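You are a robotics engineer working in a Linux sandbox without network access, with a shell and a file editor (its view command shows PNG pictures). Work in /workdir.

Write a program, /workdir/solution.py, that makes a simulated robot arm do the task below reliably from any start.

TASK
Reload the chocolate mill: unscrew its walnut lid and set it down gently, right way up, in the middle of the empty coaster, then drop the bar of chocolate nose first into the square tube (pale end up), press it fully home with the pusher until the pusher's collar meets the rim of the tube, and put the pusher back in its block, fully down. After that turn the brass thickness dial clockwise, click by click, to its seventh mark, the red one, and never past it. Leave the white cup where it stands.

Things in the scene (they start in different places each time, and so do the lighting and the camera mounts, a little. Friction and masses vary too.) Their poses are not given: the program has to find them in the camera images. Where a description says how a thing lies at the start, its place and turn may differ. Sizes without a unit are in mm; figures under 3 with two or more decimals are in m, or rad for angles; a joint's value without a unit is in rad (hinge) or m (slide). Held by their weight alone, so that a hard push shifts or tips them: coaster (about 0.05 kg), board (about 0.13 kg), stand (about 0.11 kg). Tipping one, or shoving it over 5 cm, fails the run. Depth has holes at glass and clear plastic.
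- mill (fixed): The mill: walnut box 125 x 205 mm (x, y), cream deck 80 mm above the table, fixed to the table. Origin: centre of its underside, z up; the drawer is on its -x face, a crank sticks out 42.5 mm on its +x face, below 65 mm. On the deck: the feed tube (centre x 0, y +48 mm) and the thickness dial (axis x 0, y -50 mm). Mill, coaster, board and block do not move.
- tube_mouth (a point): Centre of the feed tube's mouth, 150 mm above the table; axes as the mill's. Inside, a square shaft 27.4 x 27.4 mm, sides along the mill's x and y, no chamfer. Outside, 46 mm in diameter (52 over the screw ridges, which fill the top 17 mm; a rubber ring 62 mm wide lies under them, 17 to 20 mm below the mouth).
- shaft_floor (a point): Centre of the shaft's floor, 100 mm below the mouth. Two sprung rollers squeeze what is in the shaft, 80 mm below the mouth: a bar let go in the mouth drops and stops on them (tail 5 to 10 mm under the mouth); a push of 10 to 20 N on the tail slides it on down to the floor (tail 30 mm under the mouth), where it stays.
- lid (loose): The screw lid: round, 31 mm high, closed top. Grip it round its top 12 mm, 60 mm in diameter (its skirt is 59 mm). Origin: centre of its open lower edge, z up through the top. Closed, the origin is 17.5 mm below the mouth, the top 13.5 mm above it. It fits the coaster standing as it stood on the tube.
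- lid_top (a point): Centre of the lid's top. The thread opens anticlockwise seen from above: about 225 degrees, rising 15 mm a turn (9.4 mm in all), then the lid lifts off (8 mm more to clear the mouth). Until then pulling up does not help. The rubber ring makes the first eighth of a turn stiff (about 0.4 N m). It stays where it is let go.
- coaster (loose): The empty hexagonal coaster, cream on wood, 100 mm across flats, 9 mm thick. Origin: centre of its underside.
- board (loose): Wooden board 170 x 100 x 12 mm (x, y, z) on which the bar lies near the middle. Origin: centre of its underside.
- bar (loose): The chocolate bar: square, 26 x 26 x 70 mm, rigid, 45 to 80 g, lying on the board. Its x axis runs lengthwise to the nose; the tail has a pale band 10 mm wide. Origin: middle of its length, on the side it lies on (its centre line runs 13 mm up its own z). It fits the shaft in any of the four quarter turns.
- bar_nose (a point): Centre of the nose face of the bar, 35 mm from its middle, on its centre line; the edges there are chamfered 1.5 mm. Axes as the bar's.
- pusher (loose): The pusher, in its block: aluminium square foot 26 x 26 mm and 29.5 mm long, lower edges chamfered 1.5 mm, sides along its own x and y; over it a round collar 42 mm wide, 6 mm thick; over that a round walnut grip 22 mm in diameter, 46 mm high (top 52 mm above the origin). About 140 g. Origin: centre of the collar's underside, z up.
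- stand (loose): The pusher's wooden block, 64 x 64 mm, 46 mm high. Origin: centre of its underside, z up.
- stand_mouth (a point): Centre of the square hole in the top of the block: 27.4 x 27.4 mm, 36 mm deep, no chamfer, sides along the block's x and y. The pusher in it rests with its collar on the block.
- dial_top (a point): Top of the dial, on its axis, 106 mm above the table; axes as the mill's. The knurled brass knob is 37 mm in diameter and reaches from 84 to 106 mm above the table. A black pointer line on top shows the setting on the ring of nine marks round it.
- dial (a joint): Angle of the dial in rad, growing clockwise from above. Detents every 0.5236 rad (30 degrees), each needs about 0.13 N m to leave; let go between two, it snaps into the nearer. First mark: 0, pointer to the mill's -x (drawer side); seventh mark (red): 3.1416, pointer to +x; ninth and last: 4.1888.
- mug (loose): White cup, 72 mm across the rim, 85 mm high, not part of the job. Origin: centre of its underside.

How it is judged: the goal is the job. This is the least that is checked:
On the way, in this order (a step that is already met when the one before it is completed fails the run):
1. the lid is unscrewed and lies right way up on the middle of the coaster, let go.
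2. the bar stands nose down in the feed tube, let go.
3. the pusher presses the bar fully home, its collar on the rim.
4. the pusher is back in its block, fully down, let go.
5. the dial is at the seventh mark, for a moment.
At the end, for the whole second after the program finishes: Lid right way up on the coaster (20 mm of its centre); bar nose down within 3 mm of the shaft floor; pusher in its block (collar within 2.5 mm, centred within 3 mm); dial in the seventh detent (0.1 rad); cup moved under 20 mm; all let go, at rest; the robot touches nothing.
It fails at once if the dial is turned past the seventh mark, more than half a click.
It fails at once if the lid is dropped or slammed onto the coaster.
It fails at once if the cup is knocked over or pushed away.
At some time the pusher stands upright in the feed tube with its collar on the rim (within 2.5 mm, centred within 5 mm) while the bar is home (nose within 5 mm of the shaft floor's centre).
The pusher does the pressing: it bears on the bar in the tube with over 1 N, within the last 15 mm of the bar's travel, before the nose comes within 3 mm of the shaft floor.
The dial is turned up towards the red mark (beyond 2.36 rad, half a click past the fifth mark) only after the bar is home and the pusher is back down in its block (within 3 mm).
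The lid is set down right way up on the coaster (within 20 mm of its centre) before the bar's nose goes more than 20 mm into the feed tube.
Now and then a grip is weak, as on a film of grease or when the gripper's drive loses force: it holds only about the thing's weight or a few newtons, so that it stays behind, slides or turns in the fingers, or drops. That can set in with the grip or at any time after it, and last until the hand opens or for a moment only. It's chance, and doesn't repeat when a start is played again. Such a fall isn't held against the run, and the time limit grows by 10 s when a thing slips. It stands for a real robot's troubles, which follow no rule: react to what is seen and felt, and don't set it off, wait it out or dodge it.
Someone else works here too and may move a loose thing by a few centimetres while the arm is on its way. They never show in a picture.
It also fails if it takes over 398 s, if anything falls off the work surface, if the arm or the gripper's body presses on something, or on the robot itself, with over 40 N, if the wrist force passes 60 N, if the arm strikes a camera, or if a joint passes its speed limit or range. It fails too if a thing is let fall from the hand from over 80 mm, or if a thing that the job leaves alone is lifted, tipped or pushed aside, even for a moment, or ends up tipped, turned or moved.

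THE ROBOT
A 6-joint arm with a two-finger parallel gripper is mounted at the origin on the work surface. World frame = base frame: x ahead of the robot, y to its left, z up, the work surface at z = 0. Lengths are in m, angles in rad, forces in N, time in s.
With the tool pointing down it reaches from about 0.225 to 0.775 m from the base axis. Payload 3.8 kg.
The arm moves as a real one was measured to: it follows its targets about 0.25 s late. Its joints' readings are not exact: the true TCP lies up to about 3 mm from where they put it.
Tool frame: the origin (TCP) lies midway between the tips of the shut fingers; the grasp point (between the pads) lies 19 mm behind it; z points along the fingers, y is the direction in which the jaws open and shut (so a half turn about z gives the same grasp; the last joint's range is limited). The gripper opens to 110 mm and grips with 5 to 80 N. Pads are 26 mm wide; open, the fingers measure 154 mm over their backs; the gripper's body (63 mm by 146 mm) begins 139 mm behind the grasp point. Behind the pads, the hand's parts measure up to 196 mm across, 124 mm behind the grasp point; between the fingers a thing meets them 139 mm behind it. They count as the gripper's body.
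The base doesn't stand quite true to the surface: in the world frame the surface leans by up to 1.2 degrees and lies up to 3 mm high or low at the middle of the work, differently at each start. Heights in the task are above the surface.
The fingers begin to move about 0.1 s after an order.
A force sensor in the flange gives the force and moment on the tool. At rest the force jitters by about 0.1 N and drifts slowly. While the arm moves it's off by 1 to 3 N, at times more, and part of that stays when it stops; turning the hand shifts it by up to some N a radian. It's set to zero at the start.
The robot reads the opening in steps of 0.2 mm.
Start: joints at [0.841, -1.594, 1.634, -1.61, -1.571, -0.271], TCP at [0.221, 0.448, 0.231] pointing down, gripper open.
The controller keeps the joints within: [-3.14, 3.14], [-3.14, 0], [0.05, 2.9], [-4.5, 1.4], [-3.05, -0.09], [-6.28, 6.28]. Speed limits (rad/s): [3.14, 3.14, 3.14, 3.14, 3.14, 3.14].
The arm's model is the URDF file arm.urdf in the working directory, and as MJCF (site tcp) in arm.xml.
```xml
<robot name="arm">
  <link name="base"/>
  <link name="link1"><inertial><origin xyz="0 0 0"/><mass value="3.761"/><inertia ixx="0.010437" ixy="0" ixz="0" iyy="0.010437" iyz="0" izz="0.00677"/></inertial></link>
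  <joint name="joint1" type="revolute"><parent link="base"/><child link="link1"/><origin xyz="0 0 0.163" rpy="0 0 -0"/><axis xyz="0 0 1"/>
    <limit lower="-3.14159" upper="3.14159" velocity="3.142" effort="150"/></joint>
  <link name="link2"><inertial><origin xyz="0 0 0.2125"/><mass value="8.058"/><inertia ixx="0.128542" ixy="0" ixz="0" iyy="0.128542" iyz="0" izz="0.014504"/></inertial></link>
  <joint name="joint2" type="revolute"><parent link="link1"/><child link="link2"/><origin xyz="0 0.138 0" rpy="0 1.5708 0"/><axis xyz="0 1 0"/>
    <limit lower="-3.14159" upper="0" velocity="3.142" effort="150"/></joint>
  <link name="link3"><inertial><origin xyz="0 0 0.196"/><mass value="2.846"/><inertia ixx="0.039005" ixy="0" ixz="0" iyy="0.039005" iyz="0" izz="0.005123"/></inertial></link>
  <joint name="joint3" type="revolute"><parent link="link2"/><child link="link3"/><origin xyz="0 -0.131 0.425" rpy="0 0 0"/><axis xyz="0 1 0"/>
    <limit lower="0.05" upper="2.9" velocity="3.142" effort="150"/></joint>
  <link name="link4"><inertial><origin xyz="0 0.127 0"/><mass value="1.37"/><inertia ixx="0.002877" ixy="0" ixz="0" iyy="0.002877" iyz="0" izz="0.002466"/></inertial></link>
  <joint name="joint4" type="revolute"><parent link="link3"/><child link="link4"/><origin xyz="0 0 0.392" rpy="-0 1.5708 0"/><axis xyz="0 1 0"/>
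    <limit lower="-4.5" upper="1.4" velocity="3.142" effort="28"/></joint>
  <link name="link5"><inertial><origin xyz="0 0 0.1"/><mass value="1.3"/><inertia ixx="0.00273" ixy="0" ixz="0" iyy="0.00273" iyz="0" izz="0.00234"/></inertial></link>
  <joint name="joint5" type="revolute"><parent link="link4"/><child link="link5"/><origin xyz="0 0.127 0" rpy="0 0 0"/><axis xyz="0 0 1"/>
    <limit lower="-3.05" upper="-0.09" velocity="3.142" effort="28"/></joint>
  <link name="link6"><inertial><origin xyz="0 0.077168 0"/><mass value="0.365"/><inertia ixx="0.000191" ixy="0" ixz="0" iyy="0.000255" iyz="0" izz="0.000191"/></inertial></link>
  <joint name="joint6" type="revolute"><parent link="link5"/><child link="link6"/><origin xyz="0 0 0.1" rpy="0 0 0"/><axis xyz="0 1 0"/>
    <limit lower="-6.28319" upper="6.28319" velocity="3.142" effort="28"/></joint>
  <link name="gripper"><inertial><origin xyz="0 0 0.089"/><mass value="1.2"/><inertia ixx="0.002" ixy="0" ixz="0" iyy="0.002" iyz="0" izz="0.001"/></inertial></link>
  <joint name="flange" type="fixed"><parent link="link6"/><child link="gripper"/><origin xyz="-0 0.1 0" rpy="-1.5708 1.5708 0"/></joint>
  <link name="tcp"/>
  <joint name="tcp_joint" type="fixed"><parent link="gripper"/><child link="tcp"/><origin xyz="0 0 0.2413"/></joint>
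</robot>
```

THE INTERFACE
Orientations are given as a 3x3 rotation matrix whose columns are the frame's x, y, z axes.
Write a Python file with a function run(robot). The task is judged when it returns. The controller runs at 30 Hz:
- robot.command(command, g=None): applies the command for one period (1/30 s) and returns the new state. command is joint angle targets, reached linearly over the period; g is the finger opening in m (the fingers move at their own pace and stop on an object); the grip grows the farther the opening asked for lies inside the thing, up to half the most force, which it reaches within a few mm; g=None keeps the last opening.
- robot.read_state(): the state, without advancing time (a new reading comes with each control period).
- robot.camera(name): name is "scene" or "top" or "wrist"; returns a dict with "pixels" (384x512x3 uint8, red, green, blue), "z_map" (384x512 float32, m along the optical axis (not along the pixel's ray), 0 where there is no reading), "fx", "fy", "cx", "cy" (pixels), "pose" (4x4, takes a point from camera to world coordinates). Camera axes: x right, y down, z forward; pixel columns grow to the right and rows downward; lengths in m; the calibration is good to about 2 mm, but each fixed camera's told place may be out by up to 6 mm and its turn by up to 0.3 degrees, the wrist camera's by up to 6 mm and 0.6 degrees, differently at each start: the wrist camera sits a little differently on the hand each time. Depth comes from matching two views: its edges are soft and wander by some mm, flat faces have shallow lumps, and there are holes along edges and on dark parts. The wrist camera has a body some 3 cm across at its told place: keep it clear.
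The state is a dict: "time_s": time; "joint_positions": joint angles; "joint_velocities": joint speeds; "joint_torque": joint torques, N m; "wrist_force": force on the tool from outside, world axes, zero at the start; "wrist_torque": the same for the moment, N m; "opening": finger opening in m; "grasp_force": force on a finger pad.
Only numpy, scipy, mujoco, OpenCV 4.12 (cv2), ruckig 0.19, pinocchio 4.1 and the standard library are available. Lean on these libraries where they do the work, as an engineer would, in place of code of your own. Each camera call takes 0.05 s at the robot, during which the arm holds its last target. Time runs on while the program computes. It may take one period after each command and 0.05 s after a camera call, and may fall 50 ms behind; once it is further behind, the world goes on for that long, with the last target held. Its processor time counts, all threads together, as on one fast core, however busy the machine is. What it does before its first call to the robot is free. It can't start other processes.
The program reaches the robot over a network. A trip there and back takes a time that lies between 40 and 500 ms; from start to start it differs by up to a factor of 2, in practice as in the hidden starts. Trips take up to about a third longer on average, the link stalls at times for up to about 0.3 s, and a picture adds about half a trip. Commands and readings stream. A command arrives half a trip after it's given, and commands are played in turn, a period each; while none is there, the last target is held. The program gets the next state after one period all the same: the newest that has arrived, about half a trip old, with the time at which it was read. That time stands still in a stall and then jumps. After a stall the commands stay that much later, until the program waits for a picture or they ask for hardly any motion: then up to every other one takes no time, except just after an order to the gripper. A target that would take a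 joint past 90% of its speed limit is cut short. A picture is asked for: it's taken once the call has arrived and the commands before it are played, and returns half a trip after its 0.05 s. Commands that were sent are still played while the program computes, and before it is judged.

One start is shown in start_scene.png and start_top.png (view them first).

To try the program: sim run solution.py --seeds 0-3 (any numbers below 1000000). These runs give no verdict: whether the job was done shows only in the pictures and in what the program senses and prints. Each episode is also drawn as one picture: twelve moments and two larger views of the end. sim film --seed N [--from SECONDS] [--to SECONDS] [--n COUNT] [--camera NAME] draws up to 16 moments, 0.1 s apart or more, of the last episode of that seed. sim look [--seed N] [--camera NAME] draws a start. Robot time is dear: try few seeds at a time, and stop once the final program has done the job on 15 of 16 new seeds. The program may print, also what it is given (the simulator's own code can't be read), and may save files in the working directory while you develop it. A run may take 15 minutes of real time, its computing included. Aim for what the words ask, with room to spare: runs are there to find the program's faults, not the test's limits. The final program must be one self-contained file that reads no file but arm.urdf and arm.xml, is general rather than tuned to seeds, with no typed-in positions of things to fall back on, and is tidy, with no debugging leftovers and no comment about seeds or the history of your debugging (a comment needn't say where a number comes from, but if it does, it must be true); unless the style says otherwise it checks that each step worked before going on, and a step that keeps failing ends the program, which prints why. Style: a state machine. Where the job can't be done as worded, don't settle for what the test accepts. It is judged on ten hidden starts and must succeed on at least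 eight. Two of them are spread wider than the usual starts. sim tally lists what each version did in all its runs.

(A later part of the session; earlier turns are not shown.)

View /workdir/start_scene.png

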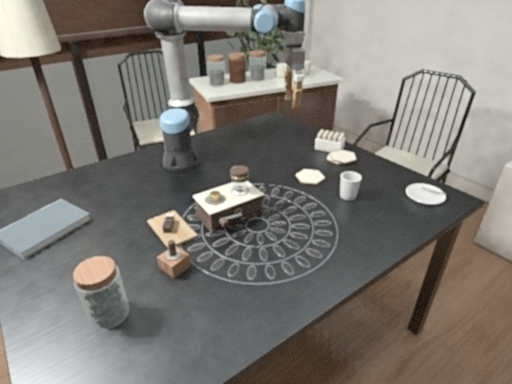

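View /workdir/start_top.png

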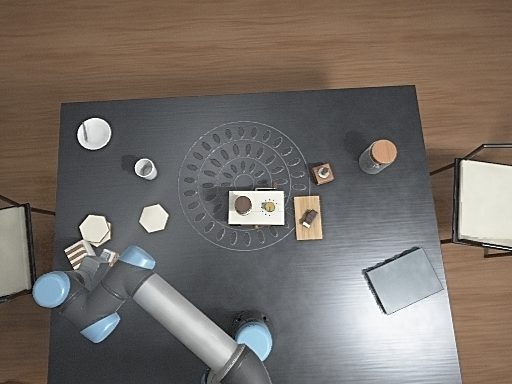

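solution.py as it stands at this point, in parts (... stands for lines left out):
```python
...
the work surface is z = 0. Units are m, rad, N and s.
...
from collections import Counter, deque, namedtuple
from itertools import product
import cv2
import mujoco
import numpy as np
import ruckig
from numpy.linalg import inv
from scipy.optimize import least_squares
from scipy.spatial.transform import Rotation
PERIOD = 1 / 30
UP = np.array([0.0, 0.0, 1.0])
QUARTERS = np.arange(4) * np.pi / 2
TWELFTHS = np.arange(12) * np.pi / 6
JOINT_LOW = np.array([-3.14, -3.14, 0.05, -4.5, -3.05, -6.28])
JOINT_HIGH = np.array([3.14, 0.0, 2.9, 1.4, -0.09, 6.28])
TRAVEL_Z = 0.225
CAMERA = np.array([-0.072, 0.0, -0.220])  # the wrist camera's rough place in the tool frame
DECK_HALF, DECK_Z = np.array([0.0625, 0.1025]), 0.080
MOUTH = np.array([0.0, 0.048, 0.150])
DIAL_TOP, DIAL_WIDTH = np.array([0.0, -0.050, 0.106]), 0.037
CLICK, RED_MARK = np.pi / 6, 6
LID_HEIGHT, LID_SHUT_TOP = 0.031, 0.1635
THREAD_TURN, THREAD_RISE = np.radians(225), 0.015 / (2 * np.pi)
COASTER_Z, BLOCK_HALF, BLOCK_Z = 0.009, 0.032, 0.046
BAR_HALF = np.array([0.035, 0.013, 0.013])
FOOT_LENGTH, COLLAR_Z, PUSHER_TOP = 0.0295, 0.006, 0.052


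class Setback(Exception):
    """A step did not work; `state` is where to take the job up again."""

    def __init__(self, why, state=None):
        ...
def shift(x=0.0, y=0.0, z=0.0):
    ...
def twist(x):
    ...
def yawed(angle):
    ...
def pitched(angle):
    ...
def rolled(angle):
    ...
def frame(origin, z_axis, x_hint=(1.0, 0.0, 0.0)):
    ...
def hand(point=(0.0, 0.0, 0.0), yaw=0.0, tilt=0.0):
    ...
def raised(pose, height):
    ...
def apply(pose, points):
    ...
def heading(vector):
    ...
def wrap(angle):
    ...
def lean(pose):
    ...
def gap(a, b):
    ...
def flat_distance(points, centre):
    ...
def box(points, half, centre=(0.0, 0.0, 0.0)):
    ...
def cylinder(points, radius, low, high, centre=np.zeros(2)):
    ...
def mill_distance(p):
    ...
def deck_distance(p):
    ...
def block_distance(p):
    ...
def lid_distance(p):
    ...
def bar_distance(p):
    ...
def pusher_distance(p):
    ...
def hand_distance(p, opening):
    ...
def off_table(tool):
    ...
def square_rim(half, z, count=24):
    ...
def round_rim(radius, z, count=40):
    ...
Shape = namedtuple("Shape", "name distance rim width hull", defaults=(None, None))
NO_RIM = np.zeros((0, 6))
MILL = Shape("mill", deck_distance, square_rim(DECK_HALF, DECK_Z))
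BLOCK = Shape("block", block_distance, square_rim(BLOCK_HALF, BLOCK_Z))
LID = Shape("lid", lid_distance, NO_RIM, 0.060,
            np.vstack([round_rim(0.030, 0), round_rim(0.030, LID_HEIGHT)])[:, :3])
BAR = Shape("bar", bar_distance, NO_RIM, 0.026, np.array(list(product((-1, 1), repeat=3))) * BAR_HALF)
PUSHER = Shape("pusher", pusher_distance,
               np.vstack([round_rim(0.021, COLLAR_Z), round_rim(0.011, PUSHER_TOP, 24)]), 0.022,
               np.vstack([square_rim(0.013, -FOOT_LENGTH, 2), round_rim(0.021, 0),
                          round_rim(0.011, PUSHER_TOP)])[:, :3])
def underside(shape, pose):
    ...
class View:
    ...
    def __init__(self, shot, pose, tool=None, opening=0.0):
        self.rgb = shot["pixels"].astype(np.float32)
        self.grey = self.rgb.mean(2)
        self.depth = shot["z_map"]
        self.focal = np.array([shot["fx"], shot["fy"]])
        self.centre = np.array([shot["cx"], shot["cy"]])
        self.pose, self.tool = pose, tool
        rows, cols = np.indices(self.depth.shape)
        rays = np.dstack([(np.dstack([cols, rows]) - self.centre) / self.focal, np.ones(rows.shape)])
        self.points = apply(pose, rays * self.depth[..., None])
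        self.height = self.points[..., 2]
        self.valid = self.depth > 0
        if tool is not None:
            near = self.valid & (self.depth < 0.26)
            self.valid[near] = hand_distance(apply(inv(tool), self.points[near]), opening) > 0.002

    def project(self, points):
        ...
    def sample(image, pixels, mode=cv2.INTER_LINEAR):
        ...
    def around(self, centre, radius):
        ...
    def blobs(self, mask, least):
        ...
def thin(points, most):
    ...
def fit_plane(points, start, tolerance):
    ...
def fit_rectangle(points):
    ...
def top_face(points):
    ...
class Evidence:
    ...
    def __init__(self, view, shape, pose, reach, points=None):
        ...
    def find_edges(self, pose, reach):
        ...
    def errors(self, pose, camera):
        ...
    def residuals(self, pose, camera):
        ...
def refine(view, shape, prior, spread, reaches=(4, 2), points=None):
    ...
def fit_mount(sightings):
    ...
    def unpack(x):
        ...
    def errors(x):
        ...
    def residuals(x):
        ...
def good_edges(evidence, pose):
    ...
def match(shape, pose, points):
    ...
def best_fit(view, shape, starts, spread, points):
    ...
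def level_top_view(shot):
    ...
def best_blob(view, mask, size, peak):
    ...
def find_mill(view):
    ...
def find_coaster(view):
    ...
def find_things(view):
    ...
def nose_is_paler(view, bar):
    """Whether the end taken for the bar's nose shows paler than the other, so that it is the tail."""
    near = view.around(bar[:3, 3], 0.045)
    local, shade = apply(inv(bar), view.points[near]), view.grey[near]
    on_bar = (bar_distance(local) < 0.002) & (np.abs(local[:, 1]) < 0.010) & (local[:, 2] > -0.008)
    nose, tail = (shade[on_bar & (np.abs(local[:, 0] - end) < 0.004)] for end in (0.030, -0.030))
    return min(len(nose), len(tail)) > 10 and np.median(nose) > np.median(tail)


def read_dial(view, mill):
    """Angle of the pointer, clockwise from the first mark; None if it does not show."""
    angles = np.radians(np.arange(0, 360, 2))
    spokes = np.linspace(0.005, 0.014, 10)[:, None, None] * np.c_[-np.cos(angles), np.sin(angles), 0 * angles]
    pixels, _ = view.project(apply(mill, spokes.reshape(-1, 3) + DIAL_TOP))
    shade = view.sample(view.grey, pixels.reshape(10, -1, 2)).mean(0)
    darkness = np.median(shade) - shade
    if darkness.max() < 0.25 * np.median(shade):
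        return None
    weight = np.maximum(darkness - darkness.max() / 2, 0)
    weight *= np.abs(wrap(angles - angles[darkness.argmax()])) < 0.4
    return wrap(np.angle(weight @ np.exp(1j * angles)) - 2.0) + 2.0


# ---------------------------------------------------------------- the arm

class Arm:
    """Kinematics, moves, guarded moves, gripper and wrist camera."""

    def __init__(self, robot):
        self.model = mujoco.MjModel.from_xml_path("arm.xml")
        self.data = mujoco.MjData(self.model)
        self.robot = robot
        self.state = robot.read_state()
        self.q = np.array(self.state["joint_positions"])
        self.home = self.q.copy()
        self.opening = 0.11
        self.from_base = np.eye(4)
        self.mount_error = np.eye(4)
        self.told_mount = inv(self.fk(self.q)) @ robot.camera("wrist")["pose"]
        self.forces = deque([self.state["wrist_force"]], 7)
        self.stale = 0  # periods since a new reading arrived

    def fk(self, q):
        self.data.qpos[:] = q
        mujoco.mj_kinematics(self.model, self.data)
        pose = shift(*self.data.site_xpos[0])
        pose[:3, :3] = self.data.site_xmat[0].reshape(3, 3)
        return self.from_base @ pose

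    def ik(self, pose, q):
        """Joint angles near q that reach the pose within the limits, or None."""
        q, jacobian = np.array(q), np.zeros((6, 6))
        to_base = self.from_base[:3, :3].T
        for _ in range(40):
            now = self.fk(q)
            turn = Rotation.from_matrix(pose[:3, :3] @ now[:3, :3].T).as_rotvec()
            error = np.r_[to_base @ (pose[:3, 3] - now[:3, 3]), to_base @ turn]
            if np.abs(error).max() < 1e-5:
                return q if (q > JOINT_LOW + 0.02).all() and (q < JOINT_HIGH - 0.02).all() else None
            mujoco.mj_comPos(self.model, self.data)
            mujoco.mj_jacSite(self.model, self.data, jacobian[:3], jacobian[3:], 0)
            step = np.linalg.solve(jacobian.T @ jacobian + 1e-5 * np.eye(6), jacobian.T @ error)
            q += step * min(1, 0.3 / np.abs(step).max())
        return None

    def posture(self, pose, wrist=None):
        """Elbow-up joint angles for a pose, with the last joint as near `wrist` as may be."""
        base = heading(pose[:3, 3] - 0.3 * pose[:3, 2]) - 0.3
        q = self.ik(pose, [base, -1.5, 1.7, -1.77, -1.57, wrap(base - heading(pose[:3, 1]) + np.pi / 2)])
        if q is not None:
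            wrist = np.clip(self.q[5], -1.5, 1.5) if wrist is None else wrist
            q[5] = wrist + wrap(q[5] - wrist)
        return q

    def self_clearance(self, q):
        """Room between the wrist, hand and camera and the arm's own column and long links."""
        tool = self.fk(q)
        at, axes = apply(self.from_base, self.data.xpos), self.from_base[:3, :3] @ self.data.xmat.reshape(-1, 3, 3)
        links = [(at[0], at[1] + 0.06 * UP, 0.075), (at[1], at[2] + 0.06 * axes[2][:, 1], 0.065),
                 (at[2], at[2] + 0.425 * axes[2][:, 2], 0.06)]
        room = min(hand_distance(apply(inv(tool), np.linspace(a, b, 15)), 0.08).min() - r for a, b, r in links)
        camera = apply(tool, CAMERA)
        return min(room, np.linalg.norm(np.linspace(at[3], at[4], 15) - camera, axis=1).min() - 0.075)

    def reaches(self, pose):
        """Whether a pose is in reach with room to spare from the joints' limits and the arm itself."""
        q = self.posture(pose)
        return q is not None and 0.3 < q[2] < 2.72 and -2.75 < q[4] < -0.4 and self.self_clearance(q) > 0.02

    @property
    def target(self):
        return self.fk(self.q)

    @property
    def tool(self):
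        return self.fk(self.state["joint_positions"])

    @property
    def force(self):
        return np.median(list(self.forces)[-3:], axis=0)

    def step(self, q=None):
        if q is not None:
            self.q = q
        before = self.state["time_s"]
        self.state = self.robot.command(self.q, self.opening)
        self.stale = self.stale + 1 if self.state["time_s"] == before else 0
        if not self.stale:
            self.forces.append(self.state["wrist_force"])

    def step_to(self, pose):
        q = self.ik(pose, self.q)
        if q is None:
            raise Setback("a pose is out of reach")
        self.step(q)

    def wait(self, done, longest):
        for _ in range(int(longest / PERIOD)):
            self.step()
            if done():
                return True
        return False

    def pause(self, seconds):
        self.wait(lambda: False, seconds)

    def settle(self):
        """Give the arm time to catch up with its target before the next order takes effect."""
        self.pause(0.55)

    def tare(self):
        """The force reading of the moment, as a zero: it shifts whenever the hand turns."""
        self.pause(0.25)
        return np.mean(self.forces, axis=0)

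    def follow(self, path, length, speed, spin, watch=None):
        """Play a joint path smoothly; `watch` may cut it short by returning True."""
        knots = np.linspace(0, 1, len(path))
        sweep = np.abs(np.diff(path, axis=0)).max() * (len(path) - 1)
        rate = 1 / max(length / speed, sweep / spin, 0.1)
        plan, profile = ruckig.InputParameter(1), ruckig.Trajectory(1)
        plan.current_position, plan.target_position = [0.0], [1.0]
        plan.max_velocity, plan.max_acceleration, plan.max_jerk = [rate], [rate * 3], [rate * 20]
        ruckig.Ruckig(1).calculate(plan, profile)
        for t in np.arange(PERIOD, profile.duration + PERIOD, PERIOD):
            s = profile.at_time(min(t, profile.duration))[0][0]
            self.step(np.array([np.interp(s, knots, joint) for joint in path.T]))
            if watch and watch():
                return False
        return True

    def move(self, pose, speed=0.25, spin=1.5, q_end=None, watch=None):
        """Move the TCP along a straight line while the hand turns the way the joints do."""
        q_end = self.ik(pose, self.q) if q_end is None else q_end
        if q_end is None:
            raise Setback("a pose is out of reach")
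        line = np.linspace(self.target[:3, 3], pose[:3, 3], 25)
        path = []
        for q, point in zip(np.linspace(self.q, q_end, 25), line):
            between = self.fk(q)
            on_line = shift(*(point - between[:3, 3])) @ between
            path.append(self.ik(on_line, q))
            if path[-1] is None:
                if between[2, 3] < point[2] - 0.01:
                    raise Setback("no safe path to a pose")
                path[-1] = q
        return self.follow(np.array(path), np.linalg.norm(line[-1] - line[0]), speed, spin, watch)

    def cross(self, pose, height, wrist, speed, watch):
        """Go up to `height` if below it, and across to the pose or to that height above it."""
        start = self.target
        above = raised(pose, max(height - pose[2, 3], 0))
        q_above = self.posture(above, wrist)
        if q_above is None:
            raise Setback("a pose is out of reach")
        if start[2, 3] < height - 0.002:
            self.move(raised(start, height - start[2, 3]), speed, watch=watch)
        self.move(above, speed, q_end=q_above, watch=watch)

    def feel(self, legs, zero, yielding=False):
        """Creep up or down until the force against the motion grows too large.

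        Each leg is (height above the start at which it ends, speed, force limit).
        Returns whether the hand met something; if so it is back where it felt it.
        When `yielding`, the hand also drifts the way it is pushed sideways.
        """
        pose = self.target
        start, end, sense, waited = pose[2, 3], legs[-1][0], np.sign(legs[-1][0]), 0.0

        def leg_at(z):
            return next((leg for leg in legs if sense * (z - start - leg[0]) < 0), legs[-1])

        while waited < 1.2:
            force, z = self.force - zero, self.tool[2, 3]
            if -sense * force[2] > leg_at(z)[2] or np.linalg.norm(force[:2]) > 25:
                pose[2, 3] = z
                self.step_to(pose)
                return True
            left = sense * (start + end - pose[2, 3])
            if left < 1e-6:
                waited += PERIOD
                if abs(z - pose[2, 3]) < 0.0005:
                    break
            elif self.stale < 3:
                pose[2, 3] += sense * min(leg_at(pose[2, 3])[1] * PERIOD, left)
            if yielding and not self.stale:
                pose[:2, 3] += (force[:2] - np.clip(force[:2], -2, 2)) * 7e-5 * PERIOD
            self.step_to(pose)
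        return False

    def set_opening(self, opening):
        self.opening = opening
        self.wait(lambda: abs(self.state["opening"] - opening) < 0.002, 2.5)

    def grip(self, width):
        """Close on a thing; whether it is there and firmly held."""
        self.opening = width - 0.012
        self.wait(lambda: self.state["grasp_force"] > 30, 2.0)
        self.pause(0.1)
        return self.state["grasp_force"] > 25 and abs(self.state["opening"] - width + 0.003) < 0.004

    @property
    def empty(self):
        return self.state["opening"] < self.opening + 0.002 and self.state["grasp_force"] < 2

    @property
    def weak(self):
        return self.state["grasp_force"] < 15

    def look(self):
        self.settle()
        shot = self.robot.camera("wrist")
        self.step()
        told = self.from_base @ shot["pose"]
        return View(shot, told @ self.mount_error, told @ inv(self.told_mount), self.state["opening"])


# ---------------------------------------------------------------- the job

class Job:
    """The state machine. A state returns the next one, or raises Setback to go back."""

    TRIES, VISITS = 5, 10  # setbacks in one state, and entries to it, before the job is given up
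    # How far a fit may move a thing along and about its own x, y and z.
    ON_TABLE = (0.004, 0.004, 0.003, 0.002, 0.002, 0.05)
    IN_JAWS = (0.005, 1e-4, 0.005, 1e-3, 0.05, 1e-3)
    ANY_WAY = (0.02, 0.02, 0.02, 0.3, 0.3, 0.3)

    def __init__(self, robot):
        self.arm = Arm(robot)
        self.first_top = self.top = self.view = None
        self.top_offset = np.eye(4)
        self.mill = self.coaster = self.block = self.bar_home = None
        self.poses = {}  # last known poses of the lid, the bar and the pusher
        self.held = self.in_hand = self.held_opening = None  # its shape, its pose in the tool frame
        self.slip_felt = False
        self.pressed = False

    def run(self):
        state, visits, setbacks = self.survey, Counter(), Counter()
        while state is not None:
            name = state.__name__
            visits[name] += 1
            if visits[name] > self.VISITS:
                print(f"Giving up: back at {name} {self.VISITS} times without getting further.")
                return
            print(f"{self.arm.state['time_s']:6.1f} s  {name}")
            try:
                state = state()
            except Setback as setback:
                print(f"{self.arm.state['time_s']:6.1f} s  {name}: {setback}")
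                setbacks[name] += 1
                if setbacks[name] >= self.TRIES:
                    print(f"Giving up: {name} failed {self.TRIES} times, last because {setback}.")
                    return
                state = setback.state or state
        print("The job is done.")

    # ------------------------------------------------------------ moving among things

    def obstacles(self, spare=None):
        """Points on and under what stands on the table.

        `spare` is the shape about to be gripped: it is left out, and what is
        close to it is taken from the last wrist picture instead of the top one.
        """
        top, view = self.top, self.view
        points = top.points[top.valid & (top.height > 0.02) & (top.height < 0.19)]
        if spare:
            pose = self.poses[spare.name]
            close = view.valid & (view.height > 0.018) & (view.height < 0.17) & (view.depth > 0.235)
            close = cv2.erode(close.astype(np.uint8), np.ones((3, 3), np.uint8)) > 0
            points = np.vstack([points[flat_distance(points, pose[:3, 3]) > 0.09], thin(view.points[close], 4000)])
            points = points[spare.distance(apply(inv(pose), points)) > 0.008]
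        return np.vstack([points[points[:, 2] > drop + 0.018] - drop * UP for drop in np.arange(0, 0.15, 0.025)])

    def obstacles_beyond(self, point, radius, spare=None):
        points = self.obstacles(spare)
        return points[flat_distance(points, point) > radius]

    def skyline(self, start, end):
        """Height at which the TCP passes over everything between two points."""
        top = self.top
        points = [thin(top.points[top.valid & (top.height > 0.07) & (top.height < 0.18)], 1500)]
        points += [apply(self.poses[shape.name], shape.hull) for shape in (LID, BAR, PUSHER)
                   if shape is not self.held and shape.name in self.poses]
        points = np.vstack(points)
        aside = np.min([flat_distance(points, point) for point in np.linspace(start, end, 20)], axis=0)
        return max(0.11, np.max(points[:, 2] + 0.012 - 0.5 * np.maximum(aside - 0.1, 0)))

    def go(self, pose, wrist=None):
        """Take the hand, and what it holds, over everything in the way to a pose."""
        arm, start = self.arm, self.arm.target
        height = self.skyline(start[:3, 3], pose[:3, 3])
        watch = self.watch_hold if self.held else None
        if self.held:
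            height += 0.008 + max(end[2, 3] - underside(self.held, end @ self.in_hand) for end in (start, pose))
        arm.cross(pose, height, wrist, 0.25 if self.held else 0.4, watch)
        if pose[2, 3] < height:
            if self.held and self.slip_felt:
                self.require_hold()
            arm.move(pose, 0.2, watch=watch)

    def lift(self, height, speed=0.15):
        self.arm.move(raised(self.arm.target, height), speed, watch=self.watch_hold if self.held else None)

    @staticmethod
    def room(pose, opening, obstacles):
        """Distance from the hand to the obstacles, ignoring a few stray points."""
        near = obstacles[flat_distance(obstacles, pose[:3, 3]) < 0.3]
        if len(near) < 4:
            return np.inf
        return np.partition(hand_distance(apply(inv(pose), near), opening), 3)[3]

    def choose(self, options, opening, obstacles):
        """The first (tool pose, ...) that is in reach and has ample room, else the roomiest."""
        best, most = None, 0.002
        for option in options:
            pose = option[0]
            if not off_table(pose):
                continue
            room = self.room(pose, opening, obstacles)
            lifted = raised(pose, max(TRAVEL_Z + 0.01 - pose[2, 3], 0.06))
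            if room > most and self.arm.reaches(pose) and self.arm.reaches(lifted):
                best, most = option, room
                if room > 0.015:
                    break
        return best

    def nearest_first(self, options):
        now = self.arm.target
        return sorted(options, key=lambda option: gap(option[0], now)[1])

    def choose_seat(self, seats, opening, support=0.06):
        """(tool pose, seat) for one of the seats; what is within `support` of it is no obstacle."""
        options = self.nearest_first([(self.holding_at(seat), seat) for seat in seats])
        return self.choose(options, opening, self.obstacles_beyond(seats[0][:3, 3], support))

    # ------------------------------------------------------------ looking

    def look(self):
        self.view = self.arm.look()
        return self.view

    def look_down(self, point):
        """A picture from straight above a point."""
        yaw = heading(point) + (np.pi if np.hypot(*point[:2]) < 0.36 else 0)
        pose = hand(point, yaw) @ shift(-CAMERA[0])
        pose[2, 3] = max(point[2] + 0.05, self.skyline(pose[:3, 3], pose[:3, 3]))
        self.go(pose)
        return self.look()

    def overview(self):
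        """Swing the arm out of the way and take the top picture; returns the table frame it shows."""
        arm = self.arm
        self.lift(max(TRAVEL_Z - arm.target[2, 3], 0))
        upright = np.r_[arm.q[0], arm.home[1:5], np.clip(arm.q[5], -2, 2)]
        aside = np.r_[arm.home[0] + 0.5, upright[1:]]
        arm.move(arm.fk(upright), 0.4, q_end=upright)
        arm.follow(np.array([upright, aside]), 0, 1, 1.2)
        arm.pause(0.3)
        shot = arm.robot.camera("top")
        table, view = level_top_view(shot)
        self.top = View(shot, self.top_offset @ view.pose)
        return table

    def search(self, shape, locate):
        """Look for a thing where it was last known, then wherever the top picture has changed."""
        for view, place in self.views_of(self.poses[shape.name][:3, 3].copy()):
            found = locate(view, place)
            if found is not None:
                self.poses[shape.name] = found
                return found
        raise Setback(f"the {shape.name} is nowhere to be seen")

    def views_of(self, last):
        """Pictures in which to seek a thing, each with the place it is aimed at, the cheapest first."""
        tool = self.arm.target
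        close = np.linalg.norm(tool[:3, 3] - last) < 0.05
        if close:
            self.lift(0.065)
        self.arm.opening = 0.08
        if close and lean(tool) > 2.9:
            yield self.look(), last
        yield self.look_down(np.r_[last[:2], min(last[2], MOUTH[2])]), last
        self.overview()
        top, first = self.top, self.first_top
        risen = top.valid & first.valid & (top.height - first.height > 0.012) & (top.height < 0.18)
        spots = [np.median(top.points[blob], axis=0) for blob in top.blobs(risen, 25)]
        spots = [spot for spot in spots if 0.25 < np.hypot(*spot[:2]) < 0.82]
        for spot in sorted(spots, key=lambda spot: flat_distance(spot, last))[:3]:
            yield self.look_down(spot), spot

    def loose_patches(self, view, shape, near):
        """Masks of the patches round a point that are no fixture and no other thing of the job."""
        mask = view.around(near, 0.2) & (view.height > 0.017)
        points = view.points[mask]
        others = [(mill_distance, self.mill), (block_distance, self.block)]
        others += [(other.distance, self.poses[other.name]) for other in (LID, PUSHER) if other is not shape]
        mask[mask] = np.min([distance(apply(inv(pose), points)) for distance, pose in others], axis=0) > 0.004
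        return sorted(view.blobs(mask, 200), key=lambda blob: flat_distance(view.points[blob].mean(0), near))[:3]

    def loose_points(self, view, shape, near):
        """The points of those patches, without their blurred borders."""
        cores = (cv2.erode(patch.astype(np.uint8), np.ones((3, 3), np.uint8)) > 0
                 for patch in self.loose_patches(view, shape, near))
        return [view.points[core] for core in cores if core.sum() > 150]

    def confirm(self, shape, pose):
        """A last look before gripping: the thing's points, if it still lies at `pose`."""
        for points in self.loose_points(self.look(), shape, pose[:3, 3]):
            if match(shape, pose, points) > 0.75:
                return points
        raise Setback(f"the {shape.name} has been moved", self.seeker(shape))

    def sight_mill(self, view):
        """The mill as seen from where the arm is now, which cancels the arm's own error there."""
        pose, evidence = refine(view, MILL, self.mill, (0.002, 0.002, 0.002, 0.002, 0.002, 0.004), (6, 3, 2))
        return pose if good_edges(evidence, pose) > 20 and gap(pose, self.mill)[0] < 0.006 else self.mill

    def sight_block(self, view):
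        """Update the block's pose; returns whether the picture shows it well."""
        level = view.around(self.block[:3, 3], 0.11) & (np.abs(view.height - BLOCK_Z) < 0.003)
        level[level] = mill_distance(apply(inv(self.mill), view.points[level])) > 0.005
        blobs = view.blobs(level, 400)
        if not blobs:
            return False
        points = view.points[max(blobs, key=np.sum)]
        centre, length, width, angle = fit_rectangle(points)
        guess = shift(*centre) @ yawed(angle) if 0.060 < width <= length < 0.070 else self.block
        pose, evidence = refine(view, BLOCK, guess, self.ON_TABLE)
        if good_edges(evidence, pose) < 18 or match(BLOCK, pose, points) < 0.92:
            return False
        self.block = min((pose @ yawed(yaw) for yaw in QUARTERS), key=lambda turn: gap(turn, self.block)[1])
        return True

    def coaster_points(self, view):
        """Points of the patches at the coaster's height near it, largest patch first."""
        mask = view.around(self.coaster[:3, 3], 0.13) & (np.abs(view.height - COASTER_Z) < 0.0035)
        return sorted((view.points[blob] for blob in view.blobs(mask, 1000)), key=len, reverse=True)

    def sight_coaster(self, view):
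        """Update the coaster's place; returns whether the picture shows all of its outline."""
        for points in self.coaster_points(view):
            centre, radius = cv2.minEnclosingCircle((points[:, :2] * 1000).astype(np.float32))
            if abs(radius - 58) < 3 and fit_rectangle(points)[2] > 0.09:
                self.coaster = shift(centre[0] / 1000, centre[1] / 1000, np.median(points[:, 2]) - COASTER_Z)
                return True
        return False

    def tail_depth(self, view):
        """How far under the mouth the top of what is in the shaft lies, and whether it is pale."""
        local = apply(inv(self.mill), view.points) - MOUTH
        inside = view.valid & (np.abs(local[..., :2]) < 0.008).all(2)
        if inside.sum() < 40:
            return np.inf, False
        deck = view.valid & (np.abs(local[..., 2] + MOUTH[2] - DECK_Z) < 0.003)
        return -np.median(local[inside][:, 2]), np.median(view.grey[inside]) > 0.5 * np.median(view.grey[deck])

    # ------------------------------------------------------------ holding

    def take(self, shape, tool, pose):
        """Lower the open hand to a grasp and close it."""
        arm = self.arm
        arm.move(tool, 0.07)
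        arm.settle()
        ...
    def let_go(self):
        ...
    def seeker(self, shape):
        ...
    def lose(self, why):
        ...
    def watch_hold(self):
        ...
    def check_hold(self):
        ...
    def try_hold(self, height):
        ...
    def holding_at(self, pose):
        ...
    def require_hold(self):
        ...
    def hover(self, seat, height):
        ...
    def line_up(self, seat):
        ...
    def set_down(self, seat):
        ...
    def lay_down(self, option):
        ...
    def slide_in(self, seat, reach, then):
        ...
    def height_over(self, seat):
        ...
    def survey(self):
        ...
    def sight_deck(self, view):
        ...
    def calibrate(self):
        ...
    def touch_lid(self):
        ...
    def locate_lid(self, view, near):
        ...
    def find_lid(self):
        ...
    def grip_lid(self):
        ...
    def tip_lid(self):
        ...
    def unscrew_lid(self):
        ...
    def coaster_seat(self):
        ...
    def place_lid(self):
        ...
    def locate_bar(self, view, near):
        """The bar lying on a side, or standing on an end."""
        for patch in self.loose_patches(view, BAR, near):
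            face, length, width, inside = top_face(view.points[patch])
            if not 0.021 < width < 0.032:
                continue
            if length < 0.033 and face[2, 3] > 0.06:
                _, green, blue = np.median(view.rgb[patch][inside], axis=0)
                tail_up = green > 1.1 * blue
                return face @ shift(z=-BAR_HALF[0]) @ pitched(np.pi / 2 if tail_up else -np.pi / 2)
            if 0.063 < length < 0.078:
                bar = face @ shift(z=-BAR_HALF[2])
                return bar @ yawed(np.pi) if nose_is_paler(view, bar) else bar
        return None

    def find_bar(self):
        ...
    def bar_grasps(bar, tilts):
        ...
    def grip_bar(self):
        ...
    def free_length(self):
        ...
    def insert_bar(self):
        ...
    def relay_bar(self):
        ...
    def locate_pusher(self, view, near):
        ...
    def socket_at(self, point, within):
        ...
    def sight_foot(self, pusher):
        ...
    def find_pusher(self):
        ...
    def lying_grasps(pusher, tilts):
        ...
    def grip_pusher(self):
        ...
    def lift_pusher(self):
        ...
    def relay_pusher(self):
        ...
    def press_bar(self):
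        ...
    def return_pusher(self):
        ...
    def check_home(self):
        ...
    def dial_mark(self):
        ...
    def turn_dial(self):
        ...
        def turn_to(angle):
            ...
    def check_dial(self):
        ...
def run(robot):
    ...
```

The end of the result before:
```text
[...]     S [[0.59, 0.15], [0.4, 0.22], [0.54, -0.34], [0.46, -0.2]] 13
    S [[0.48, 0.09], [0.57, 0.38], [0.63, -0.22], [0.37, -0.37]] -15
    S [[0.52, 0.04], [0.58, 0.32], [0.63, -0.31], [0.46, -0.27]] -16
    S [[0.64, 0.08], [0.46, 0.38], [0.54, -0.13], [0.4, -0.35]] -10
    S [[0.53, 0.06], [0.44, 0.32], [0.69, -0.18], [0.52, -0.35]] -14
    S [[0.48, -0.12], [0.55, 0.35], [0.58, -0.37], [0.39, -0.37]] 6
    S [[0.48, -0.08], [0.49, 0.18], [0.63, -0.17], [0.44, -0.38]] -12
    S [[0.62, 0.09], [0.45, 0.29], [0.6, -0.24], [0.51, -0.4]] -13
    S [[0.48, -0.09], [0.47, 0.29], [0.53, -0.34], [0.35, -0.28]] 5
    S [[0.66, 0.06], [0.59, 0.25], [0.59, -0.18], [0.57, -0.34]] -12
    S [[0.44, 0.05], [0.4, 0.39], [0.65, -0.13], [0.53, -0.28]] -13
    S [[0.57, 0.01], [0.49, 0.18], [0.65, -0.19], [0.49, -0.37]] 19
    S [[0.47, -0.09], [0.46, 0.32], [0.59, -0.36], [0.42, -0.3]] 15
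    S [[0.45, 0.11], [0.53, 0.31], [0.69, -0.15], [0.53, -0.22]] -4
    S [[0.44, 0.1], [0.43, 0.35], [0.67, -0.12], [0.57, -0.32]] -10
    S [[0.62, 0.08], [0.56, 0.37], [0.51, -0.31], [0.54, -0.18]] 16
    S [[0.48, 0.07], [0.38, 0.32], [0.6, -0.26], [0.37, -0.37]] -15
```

```bash
cd /workdir; python - <<'E'
exec(open('off.py').read())
ims=[]
def ends(view,bar):
    near=view.around(bar[:3,3],.045);L=apply(inv(bar),view.points[near]);c=view.rgb[near]
    on=(bar_distance(L)<.002)&(abs(L[:,1])<.01)&(L[:,2]>-.008)
    r=[np.median(c[on&(abs(L[:,0]-e)<.004)],0) for e in (.03,-.03)]
    return ' '.join('%s %.2f'%(x.astype(int),x[1]/x[2]) for x in r)
for n in sorted(glob.glob('d/r223*.pkl')+glob.glob('d/r219*.pkl')):
    ps,l=load(n);j=Job(R());f=find_things(level_top_view(ps[0])[1]);out=[]
    for p in ps[1:]:
        if p['name']!='wrist' or p['mill'] is None or not 44<p['t']<95: continue
        v=view(p,l);o=l[p['i']][2]['opening']
        if .021<o<.026:
            b=v.tool@p['in_hand'];out.append('H '+ends(v,b))
            if nose_is_paler(v,b): ims+=[ps[[q is p for q in ps].index(True)+k] for k in (-2,-1,0)]
        elif o>.05:
            j.mill,j.block=p['mill'],p['block'];j.poses={'lid':f['coaster'],'pusher':raised(j.block,.046)}
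            b=j.locate_bar(v,f['bar'][:3,3])
            if b is not None: out.append('T '+ends(v,b))
    print(' | '.join(out[:1]+out[-3:]))
sheet(ims,3)
E
```

View /workdir/m.png

```text
T [105  90  88] 1.02 [246 238 217] 1.10 | T [116  98  95] 1.03 [224 207 174] 1.19 | H [134 111 109] 1.02 [163 143 119] 1.20 | H [34 30 29] 1.03 [75 62 49] 1.28
T [98 81 79] 1.03 [247 241 222] 1.09 | T [94 76 73] 1.04 [163 142 117] 1.21 | H [94 75 73] 1.03 [128 109  88] 1.24 | H [40 37 37] 1.00 [104  90  75] 1.20
T [114  97  94] 1.03 [247 239 219] 1.09 | T [108  89  84] 1.06 [162 140 116] 1.21 | H [106  87  83] 1.05 [139 115  91] 1.26 | H [64 55 53] 1.04 [92 79 64] 1.23
T [99 83 80] 1.04 [245 237 215] 1.10 | T [107  89  86] 1.03 [160 142 118] 1.20 | H [107  88  85] 1.04 [126 108  87] 1.24 | H [26 22 22] 1.00 [69 53 36] 1.45
T [90 73 71] 1.03 [245 236 215] 1.10 | T [79 68 66] 1.03 [247 243 228] 1.07 | H [88 76 73] 1.04 [241 229 202] 1.13 | H [31 26 26] 1.00 [103  84  65] 1.29
T [116 101  99] 1.02 [247 242 224] 1.08 | T [112 102  99] 1.03 [216 199 171] 1.16 | H [114 105 103] 1.02 [196 179 153] 1.17 | H [60 50 50] 1.00 [95 82 66] 1.24
T [118  98  91] 1.08 [240 227 199] 1.14 | T [117 103  96] 1.07 [222 203 172] 1.18 | H [123 108 102] 1.06 [194 173 146] 1.18 | H [74 61 56] 1.09 [107  90  73] 1.23
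T [104  90  88] 1.02 [244 236 214] 1.10 | T [134 126 123] 1.02 [208 189 162] 1.17 | H [159 151 148] 1.02 [186 169 144] 1.17 | H [90 73 68] 1.07 [105  87  68] 1.28
T [106  90  86] 1.05 [247 240 218] 1.10 | T [88 73 70] 1.04 [146 127 103] 1.23 | H [87 72 69] 1.04 [127 107  85] 1.26 | H [38 33 31] 1.06 [101  82  62] 1.32
T [110  91  89] 1.02 [248 245 231] 1.06 | T [89 74 73] 1.01 [141 127 108] 1.18 | H [89 75 73] 1.03 [98 81 63] 1.29 | H [70 56 55] 1.02 [188 170 144] 1.18
T [98 80 78] 1.03 [246 240 220] 1.09 | T [101  82  80] 1.02 [138 120 101] 1.19 | H [101  82  80] 1.03 [103  84  66] 1.27 | H [56 44 44] 1.00 [106  91  73] 1.25
T [125 105 100] 1.05 [248 241 222] 1.09 | T [108  88  83] 1.06 [148 130 109] 1.19 | H [106  87  81] 1.07 [135 114  91] 1.25 | H [77 66 61] 1.08 [111  95  77] 1.23
```

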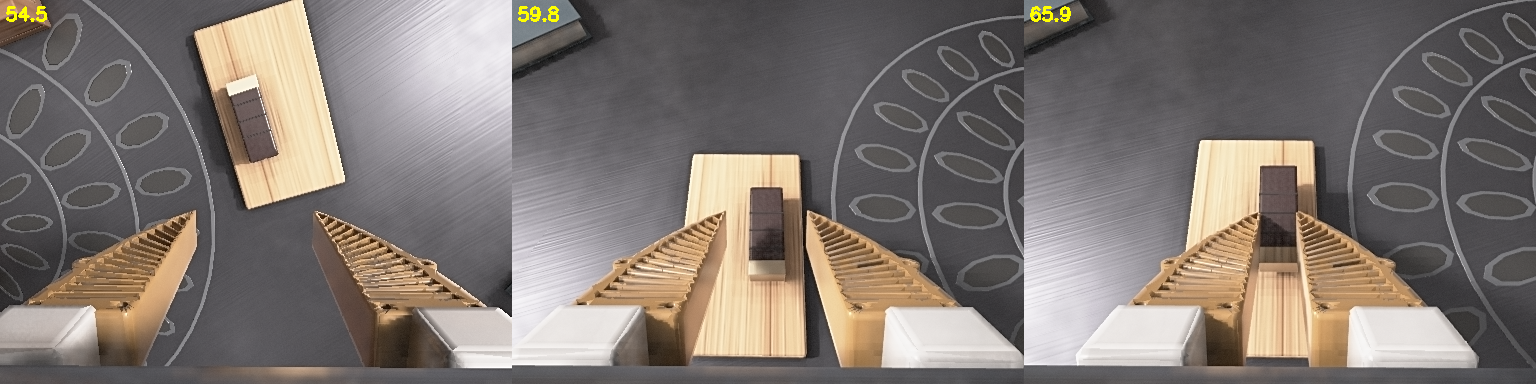

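```bash
cd /workdir; python - <<'E'
exec(open('ed.py').read())
rep('''        self.grey = self.rgb.mean(2)
''','''        self.grey = self.rgb.mean(2)
        self.yellow = self.rgb[..., 1] - self.rgb[..., 2]
''')
rep('''"""Whether the end taken for the bar's nose shows paler than the other, so that it is the tail."""''','''"""Whether the end taken for the bar's nose is in fact the pale one."""''')
rep('local, shade = apply(inv(bar), view.points[near]), view.grey[near]','local, shade = apply(inv(bar), view.points[near]), view.yellow[near]')
rep('''                _, green, blue = np.median(view.rgb[patch][inside], axis=0)
                tail_up = green > 1.1 * blue
''','''                tail_up = np.median(view.yellow[patch][inside]) > PALE
''')
between('        deck = view.valid & (np.abs(local[..., 2] + MOUTH[2]','\n    # ------------------------------------------------------------ holding','''        return -np.median(local[inside][:, 2]), np.median(view.yellow[inside]) > PALE
''')
rep('''FOOT_LENGTH, COLLAR_Z''','''PALE = 11  # green minus blue: tells the bar's pale band from the chocolate, in shadow too
FOOT_LENGTH, COLLAR_Z''')
save()
exec(open('off.py').read())
ok=Counter()
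for n in sorted(glob.glob('d/r223[0-7]*.pkl')+glob.glob('d/r219*.pkl')):
    ps,l=load(n)
    for p in ps[1:]:
        if p['name']=='wrist' and p['mill'] is not None and 44<p['t']<95 and .021<l[p['i']][2]['opening']<.026:
            v=view(p,l);b=v.tool@p['in_hand'];ok[bool(nose_is_paler(v,b)),bool(nose_is_paler(v,b@yawed(np.pi)))]+=1
print(ok)
E
rm -f d/r224*; md5sum solution.py; sim run solution.py --seeds 200-207 > o1.txt; grep -E "^seed.*(ran|stop)|peaks|[a-z]: |Giving|done|Error" o1.txt
```

```text
Counter({(False, True): 25})
18d456ed2f90607c38aaa26803137500  solution.py
seed 200: ran (148.68 s, 0.48 s of it while the program computed)
  peaks (forces smoothed over 0.04 s; joint_speed as a share of its limit): {'wrist_N': 20.64, 'joint_speed': 0.47}
    The job is done.
seed 201: ran (156.9 s, 0.33 s of it while the program computed)
  peaks (forces smoothed over 0.04 s; joint_speed as a share of its limit): {'wrist_N': 26.12, 'joint_speed': 0.47}
    The job is done.
seed 202: ran (146.2 s, 0.37 s of it while the program computed)
  peaks (forces smoothed over 0.04 s; joint_speed as a share of its limit): {'wrist_N': 24.2, 'joint_speed': 0.47}
    The job is done.
seed 203: ran (158.83 s, 0.38 s of it while the program computed)
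  peaks (forces smoothed over 0.04 s; joint_speed as a share of its limit): {'wrist_N': 24.08, 'joint_speed': 0.47}; upsets: ['coaster was moved 23 mm at 37.2 s']
    The job is done.
seed 204: ran (158.47 s, 0.23 s of it while the program computed)
  peaks (forces smoothed over 0.04 s; joint_speed as a share of its limit): {'wrist_N': 28.64, 'joint_speed': 0.47}
    The job is done.
seed 205: ran (144.21 s, 0.42 s of it while the program computed)
  peaks (forces smoothed over 0.04 s; joint_speed as a share of its limit): {'wrist_N': 18.29, 'joint_speed': 0.47}; upsets: ['coaster was moved 21 mm at 35.7 s']
    The job is done.
seed 206: ran (171.38 s, 0.68 s of it while the program computed)
  peaks (forces smoothed over 0.04 s; joint_speed as a share of its limit): {'wrist_N': 25.86, 'joint_speed': 0.47}; upsets: ['coaster was moved 22 mm at 38.3 s']
     100.4 s  lift_pusher: the pusher slips in the fingers
    The job is done.
seed 207: ran (154.66 s, 0.6 s of it while the program computed)
  peaks (forces smoothed over 0.04 s; joint_speed as a share of its limit): {'wrist_N': 22.13, 'joint_speed': 0.47}; upsets: ['coaster was moved 16 mm at 5.6 s']
     141.6 s  check_dial: the dial is short of the red mark
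    The job is done.
seed 200 drawn, picture: /workdir/pics/film_68_200.png
seed 201 drawn, picture: /workdir/pics/film_68_201.png
seed 202 drawn, picture: /workdir/pics/film_68_202.png
seed 203 drawn, picture: /workdir/pics/film_68_203.png
seed 204 drawn, picture: /workdir/pics/film_68_204.png
seed 205 drawn, picture: /workdir/pics/film_68_205.png
seed 206 drawn, picture: /workdir/pics/film_68_206.png
seed 207 drawn, picture: /workdir/pics/film_68_207.png
```

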